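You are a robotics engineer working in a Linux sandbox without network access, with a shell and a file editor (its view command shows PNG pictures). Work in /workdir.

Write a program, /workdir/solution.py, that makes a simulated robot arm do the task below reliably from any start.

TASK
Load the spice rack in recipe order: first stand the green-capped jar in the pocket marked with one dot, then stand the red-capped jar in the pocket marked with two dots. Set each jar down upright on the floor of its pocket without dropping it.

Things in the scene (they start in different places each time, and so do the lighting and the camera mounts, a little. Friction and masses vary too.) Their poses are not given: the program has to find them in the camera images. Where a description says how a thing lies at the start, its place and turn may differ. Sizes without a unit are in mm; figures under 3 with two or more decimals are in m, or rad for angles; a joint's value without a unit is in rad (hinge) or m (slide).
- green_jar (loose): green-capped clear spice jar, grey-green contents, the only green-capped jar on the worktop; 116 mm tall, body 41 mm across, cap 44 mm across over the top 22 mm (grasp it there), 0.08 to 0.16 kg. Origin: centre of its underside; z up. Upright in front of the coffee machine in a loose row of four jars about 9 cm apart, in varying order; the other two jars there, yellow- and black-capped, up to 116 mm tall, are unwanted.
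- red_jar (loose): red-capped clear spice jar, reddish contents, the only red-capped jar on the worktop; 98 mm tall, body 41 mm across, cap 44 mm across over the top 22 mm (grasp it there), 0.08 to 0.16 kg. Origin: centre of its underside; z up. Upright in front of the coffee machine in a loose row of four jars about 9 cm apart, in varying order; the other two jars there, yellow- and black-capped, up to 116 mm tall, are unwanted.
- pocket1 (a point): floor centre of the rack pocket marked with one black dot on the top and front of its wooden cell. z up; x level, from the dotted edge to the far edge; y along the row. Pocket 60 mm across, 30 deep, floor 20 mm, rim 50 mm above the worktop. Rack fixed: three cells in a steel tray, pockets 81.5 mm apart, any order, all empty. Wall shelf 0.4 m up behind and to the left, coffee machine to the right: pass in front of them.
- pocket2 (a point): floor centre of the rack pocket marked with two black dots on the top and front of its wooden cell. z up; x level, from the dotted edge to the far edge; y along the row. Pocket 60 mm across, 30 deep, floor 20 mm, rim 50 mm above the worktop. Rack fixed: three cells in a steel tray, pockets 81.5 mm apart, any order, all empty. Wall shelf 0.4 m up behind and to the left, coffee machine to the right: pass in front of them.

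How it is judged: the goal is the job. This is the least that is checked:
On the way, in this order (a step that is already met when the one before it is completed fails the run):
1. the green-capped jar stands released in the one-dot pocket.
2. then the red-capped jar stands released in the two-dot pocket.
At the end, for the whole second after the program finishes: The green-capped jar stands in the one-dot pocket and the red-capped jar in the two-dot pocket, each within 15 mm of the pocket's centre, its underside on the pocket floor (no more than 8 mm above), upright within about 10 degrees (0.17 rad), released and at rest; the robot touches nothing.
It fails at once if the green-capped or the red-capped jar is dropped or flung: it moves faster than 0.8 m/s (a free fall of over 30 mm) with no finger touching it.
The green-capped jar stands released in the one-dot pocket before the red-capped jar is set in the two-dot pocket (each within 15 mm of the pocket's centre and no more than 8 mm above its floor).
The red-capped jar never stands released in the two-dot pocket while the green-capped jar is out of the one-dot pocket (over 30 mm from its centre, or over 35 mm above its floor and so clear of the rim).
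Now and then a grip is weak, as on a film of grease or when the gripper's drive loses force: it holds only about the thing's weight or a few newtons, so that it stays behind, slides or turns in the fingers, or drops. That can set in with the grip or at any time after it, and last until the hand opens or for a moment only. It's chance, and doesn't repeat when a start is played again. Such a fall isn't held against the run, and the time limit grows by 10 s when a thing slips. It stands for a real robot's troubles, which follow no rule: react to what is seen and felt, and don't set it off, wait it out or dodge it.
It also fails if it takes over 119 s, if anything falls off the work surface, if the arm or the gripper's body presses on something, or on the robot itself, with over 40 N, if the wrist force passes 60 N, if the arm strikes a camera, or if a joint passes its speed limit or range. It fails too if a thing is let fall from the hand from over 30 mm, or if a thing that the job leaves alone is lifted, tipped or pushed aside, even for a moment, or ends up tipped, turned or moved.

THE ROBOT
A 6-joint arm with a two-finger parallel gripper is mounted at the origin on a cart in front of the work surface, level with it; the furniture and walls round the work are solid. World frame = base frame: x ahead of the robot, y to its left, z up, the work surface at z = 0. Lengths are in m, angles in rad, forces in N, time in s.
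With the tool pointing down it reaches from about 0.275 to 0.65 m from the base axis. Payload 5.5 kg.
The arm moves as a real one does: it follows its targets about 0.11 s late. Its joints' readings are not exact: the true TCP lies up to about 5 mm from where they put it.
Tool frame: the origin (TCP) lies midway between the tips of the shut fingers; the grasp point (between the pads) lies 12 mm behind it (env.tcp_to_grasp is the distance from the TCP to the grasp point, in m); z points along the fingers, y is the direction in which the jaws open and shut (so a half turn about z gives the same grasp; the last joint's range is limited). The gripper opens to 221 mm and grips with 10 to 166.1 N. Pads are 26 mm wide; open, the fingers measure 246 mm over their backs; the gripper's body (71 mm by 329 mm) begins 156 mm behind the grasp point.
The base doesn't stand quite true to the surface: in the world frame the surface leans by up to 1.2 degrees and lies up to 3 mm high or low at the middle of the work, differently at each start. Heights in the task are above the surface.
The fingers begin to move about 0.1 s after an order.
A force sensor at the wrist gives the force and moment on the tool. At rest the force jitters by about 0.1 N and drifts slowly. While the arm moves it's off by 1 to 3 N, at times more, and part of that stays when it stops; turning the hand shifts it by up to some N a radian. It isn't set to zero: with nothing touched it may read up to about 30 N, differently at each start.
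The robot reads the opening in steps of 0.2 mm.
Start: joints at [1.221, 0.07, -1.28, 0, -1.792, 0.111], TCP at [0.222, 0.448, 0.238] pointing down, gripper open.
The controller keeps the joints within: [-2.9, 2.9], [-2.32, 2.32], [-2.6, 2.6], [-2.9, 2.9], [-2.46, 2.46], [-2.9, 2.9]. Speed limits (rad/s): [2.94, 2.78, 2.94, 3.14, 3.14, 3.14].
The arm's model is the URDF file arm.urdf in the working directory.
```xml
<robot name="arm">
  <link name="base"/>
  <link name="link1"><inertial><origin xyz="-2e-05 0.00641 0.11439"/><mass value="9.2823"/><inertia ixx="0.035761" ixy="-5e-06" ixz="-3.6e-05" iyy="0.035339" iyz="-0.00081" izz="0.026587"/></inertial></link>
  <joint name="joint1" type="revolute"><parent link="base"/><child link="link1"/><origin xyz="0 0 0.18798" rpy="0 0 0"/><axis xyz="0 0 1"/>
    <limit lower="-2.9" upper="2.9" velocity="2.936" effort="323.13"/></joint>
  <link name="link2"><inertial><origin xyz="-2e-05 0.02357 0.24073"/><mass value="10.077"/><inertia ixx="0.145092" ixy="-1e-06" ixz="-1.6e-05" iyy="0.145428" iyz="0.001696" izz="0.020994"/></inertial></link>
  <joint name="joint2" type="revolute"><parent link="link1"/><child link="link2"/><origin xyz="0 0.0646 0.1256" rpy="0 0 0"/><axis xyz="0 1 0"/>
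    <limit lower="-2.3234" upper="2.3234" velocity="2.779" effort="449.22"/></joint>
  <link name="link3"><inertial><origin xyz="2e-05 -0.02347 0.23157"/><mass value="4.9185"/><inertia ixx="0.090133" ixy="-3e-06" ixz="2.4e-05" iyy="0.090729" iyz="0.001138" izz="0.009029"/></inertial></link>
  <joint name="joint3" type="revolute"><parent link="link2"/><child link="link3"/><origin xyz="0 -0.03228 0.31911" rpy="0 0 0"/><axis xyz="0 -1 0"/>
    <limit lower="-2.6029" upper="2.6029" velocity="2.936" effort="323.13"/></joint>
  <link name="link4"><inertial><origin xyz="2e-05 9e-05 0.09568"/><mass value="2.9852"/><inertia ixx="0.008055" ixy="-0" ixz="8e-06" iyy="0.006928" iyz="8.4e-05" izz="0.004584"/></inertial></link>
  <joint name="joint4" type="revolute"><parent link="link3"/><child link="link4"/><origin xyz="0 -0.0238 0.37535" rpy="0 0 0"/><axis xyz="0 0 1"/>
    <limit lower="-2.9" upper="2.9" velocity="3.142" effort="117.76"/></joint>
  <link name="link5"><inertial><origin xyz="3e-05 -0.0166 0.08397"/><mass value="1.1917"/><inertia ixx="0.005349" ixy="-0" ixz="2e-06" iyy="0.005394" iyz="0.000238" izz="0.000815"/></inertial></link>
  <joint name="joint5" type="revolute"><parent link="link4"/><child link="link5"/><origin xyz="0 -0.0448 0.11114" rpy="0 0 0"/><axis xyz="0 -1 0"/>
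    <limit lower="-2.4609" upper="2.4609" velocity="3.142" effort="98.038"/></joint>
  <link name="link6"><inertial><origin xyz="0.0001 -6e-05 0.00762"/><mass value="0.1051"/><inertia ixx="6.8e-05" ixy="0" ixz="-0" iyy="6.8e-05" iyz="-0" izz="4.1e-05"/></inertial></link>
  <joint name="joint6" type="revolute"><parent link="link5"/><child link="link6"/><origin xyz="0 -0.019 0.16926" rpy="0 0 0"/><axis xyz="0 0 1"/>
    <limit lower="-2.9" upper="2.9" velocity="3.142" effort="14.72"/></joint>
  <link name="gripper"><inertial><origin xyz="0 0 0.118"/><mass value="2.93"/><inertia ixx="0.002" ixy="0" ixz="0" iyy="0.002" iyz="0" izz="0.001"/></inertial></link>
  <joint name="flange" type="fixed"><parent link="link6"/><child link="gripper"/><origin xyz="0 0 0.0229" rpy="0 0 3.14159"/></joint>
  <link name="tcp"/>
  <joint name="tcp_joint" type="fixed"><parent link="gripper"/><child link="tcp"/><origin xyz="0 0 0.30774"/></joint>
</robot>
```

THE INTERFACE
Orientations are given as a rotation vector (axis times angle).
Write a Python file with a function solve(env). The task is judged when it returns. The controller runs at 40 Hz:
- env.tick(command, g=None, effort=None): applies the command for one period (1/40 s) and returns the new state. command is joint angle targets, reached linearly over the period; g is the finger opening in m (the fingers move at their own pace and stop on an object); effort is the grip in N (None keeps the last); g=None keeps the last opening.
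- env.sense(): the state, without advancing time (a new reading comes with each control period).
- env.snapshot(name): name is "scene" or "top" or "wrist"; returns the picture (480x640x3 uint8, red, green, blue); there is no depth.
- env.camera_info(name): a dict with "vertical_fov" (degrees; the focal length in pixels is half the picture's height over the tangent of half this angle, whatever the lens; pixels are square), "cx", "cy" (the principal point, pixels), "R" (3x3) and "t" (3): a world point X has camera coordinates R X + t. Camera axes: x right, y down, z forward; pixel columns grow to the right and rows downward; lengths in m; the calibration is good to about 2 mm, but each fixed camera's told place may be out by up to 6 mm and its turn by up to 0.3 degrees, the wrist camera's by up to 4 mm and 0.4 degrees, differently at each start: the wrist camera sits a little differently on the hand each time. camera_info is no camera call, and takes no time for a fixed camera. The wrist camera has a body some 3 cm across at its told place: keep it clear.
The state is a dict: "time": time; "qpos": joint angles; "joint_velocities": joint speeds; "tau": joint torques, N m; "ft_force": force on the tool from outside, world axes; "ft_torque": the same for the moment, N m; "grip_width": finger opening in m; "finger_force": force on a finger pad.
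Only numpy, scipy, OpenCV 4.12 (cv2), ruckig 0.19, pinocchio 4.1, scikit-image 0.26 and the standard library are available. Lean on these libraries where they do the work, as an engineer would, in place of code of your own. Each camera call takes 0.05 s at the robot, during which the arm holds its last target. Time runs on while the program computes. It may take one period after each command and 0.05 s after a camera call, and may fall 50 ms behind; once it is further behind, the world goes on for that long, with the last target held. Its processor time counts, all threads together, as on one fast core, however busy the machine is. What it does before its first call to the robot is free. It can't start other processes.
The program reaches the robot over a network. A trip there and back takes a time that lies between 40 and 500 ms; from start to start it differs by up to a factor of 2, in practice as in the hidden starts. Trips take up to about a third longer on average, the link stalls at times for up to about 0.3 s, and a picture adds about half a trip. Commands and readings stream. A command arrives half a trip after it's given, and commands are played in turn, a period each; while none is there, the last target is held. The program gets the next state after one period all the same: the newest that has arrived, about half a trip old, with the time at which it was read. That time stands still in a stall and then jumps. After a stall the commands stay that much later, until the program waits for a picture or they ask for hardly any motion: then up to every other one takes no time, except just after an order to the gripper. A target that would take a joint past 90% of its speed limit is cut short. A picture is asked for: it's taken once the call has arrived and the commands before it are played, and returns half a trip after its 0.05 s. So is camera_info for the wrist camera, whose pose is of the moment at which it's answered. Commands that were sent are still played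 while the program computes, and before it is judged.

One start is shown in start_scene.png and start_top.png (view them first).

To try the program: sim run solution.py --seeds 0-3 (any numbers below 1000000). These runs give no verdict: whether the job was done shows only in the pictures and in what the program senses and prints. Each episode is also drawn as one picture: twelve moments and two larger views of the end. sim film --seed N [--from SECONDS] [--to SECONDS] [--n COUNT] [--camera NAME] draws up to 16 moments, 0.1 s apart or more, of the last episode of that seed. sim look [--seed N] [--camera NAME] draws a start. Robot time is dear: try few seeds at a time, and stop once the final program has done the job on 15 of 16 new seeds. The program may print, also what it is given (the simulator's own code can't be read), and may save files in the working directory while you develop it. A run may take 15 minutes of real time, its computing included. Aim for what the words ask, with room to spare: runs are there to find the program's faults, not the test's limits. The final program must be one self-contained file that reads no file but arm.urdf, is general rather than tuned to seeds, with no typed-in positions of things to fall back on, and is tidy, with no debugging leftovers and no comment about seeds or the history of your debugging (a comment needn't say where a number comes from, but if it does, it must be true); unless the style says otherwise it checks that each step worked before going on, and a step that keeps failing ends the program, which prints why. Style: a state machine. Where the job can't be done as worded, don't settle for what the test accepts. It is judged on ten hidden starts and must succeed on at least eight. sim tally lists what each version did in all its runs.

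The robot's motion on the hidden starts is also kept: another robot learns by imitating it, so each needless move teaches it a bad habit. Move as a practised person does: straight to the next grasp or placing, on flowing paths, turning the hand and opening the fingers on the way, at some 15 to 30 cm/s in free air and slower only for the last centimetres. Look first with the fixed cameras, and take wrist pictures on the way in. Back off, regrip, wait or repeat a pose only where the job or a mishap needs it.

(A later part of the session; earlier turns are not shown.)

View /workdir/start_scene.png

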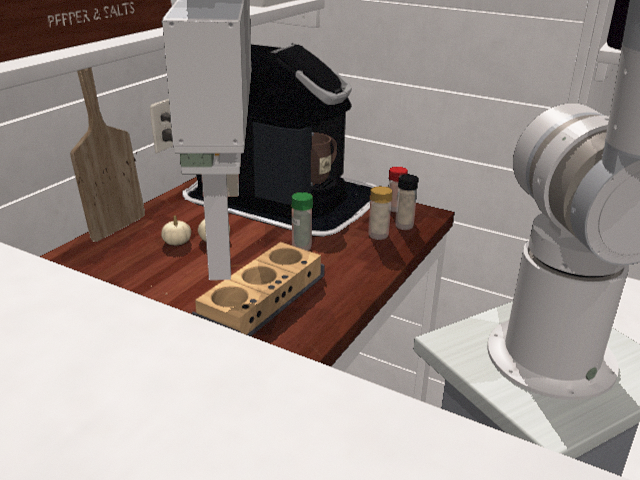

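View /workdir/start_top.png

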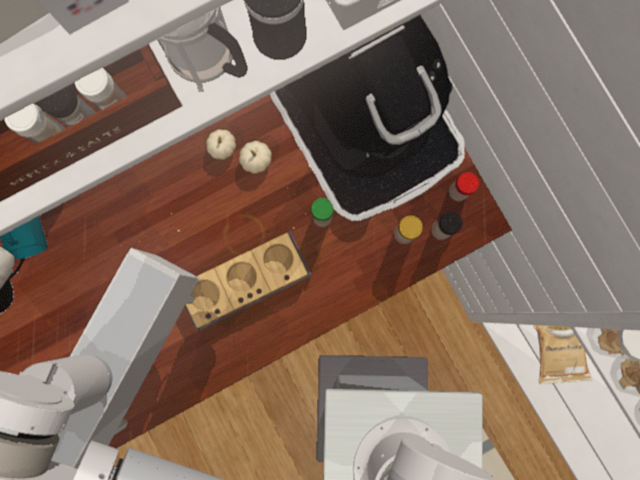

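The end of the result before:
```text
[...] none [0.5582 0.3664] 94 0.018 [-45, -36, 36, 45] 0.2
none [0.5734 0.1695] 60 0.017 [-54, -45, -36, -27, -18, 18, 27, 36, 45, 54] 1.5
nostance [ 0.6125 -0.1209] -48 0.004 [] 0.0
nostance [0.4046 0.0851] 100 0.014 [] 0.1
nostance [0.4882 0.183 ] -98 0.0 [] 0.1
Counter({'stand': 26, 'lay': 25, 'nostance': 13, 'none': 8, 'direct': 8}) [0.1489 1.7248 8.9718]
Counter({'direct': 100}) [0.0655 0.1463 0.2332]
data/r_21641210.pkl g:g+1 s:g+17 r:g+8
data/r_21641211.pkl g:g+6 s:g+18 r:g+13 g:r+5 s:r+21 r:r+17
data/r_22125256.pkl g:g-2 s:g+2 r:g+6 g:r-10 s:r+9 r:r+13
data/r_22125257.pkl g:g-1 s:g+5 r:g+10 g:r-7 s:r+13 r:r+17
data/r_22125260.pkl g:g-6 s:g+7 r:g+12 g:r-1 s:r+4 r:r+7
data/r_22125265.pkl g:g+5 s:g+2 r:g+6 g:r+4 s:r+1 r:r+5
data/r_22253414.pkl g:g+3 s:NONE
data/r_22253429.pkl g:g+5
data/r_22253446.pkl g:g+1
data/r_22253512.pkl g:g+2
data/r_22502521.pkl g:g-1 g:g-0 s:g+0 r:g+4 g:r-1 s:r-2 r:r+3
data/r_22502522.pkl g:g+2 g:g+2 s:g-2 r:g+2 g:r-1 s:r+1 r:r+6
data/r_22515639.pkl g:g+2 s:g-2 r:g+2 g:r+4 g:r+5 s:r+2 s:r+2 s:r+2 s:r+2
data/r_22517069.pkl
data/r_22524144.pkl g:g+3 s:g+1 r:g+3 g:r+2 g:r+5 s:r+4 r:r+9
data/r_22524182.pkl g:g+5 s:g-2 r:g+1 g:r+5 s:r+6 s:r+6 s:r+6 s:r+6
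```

```bash
cd /workdir; (cat solution.py wrap.py inj.py; echo "COL='green';LO=.25;HI=.8") > devdrop.py; sim run devdrop.py --seeds 9,14,15,16 > o1 || sim run devdrop.py --seeds 13-16 > o1; cut -c1-135 o1
```

```text
seed 9: ran (22.94 s, 0.41 s of it while the program computed)
  peaks (forces smoothed over 0.04 s; joint_speed as a share of its limit): {'wrist_N': 4.08, 'joint_speed': 0.44}
  printed:
      0.9 survey    pose [0.2222 0.4476 0.2494] [64. -0.] w 0.2211 ff 0.0 fz -5.4 [ 0.5344 -0.0656  0.116 ] 
      4.1 reach     pose [ 0.5344 -0.0656  0.161 ] [-16.  24.] w 0.0620 ff 0.0 fz -5.9 [ 0.5344 -0.0656  0.116 ] 
      5.9 grasp     pose [ 0.5261 -0.0695  0.1012] [-16.  24.] w 0.0432 ff 25.0 fz -4.7 [ 0.5261 -0.0695  0.1162] 
    INJECT at [ 0.33532739  0.19777794  0.19633614 -0.27925268  0.41887902]
      8.7 carry     pose [0.337  0.3061 0.1804] [-16.  24.] w 0.0378 ff 0.0 fz -6.1 [ 0.5261 -0.0695  0.1162] 
    Trouble: the green jar slipped out of the fingers.
      9.1 set_down  pose [0.337  0.3061 0.1804] [-16.  24.] w 0.0005 ff 0.0 fz -5.6 [ 0.5261 -0.0695  0.1162] [0.337  0.3061 0.1374]
       fallen 0 None
    Trouble: the green jar is not in sight.
     10.1 recover   pose [0.337  0.3061 0.1804] [-16.  24.] w 0.0618 ff 0.0 fz -5.3 [ 0.5261 -0.0695  0.1162] 
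     12.5 stand_aside pose [0.2222 0.4476 0.2494] [64. -0.] w 0.0620 ff 0.0 fz -5.6 [ 0.5261 -0.0695  0.1162] 
       fallen 0 None
    Trouble: the green jar is not in sight.
     13.5 recover   pose [0.2222 0.4476 0.2494] [64. -0.] w 0.0620 ff 0.0 fz -5.9 [ 0.5261 -0.0695  0.1162] 
     16.2 stand_aside pose [0.4887 0.1042 0.2494] [29. -0.] w 0.0620 ff 0.0 fz -6.4 [ 0.5261 -0.0695  0.1162] 
       fallen 0 None
    Trouble: the green jar is not in sight.
     17.2 recover   pose [0.4887 0.1042 0.2494] [29. -0.] w 0.0620 ff 0.0 fz -5.6 [ 0.5261 -0.0695  0.1162] 
     19.9 stand_aside pose [0.2222 0.4476 0.2494] [64. -0.] w 0.0620 ff 0.0 fz -5.8 [ 0.5261 -0.0695  0.1162] 
       fallen 0 None
    Trouble: the green jar is not in sight.
    Giving up: the green jar is not in sight, 4 times.
    data/r_782805765.pkl
seed 14: ran (10.89 s, 0.22 s of it while the program computed)
  peaks (forces smoothed over 0.04 s; joint_speed as a share of its limit): {'wrist_N': 7.49, 'joint_speed': 0.19}
  printed:
      1.1 survey    pose [0.2222 0.4476 0.2494] [64. -0.] w 0.2211 ff 0.0 fz -2.1 [0.4915 0.2168 0.116 ] 
      3.3 reach     pose [0.4915 0.2168 0.161 ] [ 4. -0.] w 0.0620 ff 0.0 fz -1.9 [0.4915 0.2168 0.116 ] 
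      5.3 grasp     pose [0.4887 0.21   0.1031] [ 4. -0.] w 0.0435 ff 24.8 fz -0.3 [0.4887 0.21   0.1181] 
    INJECT at [ 3.88025904e-01  3.38977139e-01  1.78748743e-01  6.98131701e-02
     -1.08343837e-35]
      6.8 carry     pose [0.3703 0.3617 0.1787] [ 4. -0.] w 0.0432 ff 25.0 fz -5.6 [0.4887 0.21   0.1181] 
    Trouble: the green jar slipped out of the fingers.
      7.4 set_down  pose [0.3703 0.3617 0.1787] [ 4. -0.] w 0.0186 ff 0.0 fz -2.0 [0.4887 0.21   0.1181] [0.3703 0.3617 0.1357]
       fallen 1 (array([0.333, 0.457, 0.022]), array([90., 48.]))
      8.5 recover   pose [0.3703 0.3617 0.1787] [ 4. -0.] w 0.0618 ff 0.0 fz -2.1 [0.3326 0.4568 0.022 ] 
    Giving up: no grasp of the green jar keeps the hand clear.
    data/r_99664112.pkl
seed 15: ran (29.81 s, 0.33 s of it while the program computed)
  peaks (forces smoothed over 0.04 s; joint_speed as a share of its limit): {'wrist_N': 20.12, 'joint_speed': 0.32}
  printed:
      1.3 survey    pose [0.2222 0.4476 0.2494] [64. -0.] w 0.2211 ff 0.0 fz 3.3 [ 0.4715 -0.0326  0.116 ] 
      4.0 reach     pose [ 0.4715 -0.0326  0.161 ] [4. 8.] w 0.0620 ff 0.0 fz 3.9 [ 0.4715 -0.0326  0.116 ] 
      6.2 grasp     pose [ 0.4686 -0.0294  0.0968] [4. 8.] w 0.0432 ff 25.0 fz 6.1 [ 0.4686 -0.0294  0.1118] 
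    INJECT at [0.50762442 0.14877504 0.17889318 0.10238413 0.13962634]
    Trouble: the green jar slipped out of the fingers.
      8.4 carry     pose [0.458  0.3499 0.1789] [8. 8.] w 0.0324 ff 0.0 fz 4.8 [ 0.4686 -0.0294  0.1118] 
       fallen 3 (array([0.506, 0.178, 0.116]), array([0., 0.]))
      9.8 recover   pose [0.458  0.3499 0.1789] [8. 8.] w 0.0620 ff 0.0 fz 3.8 [0.5058 0.1777 0.116 ] 
     11.9 reach     pose [0.5058 0.1777 0.161 ] [12.  8.] w 0.0620 ff 0.0 fz 4.2 [0.5058 0.1777 0.116 ] 
     14.1 grasp     pose [0.5041 0.1801 0.1003] [12.  8.] w 0.0432 ff 25.0 fz 4.7 [0.5041 0.1801 0.1153] 
     15.6 carry     pose [0.458  0.3499 0.1789] [12.  8.] w 0.0432 ff 25.0 fz 3.2 [0.5041 0.1801 0.1153] 
     18.0 set_down  pose [0.4591 0.3504 0.1156] [12.  8.] w 0.0435 ff 10.0 fz 22.3 [0.5041 0.1801 0.1153] [0.4593 0.3554 0.1386]
     18.8 release   pose [0.4591 0.3504 0.1156] [12.  8.] w 0.0620 ff 0.0 fz 3.8 [0.4155 0.1986 0.098 ] 
     20.3 reach     pose [0.4155 0.1986 0.143 ] [12. 12.] w 0.0620 ff 0.0 fz 3.9 [0.4155 0.1986 0.098 ] 
     22.4 grasp     pose [0.4128 0.1935 0.0767] [12. 12.] w 0.0432 ff 25.0 fz 7.5 [0.4128 0.1935 0.0917] 
     24.2 carry     pose [0.4256 0.4296 0.1636] [12. 12.] w 0.0432 ff 25.0 fz 3.3 [0.4128 0.1935 0.0917] 
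     26.5 set_down  pose [0.4245 0.4252 0.0926] [12. 12.] w 0.0435 ff 10.0 fz 22.6 [0.4128 0.1935 0.0917] [0.4259 0.4298 0.12  ]
     27.4 release   pose [0.4245 0.4252 0.0926] [12. 12.] w 0.0620 ff 0.0 fz 4.2 None 
     28.1 withdraw  pose [0.4245 0.4252 0.1506] [12. 12.] w 0.0620 ff 0.0 fz 0.5 None 
    Both jars stand in their pockets.
    data/r_3171364709.pkl
seed 16: ran (29.78 s, 0.38 s of it while the program computed)
  peaks (forces smoothed over 0.04 s; joint_speed as a share of its limit): {'wrist_N': 21.8, 'joint_speed': 0.25}
  printed:
      0.9 survey    pose [0.2222 0.4476 0.2494] [64. -0.] w 0.2211 ff 0.0 fz 4.6 [ 0.466  -0.0312  0.116 ] 
      3.7 reach     pose [ 0.466  -0.0312  0.161 ] [8. 8.] w 0.0620 ff 0.0 fz 3.9 [ 0.466  -0.0312  0.116 ] 
      5.5 grasp     pose [ 0.4628 -0.0229  0.1063] [8. 8.] w 0.0435 ff 24.7 fz 6.2 [ 0.4628 -0.0229  0.1213] 
    INJECT at [0.4484834  0.14901912 0.18196345 0.13962634 0.13962634]
    Trouble: the green jar slipped out of the fingers.
      7.7 carry     pose [0.4297 0.3747 0.182 ] [8. 8.] w 0.0033 ff 0.0 fz 2.6 [ 0.4628 -0.0229  0.1213] 
       fallen 3 (array([0.444, 0.169, 0.116]), array([0., 0.]))
      8.7 recover   pose [0.4297 0.3747 0.182 ] [8. 8.] w 0.0618 ff 0.0 fz 4.0 [0.4444 0.1688 0.116 ] 
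     10.7 reach     pose [0.4444 0.1688 0.161 ] [8. 8.] w 0.0620 ff 0.0 fz 4.4 [0.4444 0.1688 0.116 ] 
     12.6 grasp     pose [0.4434 0.1768 0.102 ] [8. 8.] w 0.0432 ff 25.0 fz 4.0 [0.4434 0.1768 0.117 ] 
     14.4 carry     pose [0.4255 0.4252 0.182 ] [8. 8.] w 0.0432 ff 25.0 fz 3.0 [0.4434 0.1768 0.117 ] 
     16.8 set_down  pose [0.4234 0.4269 0.1135] [8. 8.] w 0.0435 ff 9.9 fz 25.3 [0.4434 0.1768 0.117 ] [0.425  0.4285 0.1395]
     17.5 release   pose [0.4234 0.4269 0.1135] [8. 8.] w 0.0618 ff 0.0 fz 4.4 [ 0.4666 -0.1015  0.098 ] 
     20.5 reach     pose [ 0.4666 -0.1015  0.143 ] [-32.   8.] w 0.0620 ff 0.0 fz 3.7 [ 0.4666 -0.1015  0.098 ] 
     22.3 grasp     pose [ 0.4675 -0.0994  0.0881] [-32.   8.] w 0.0432 ff 24.9 fz 3.0 [ 0.4675 -0.0994  0.1031] 
     24.7 carry     pose [0.5033 0.2855 0.1645] [8. 8.] w 0.0432 ff 25.0 fz 3.9 [ 0.4675 -0.0994  0.1031] 
     26.9 set_down  pose [0.504  0.2856 0.0988] [8. 8.] w 0.0435 ff 10.0 fz 21.1 [ 0.4675 -0.0994  0.1031] [0.5036 0.2873 0.1193]
     27.6 release   pose [0.504  0.2856 0.0988] [8. 8.] w 0.0618 ff 0.0 fz 4.6 None 
     28.3 withdraw  pose [0.504  0.2856 0.1568] [8. 8.] w 0.0620 ff 0.0 fz 6.6 None 
    Both jars stand in their pockets.
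    data/r_2587298303.pkl
seed 9 drawn, picture: /workdir/pics/film_30_9.png
seed 14 drawn, picture: /workdir/pics/film_30_14.png
seed 15 drawn, picture: /workdir/pics/film_30_15.png
seed 16 drawn, picture: /workdir/pics/film_30_16.png
4 run
```

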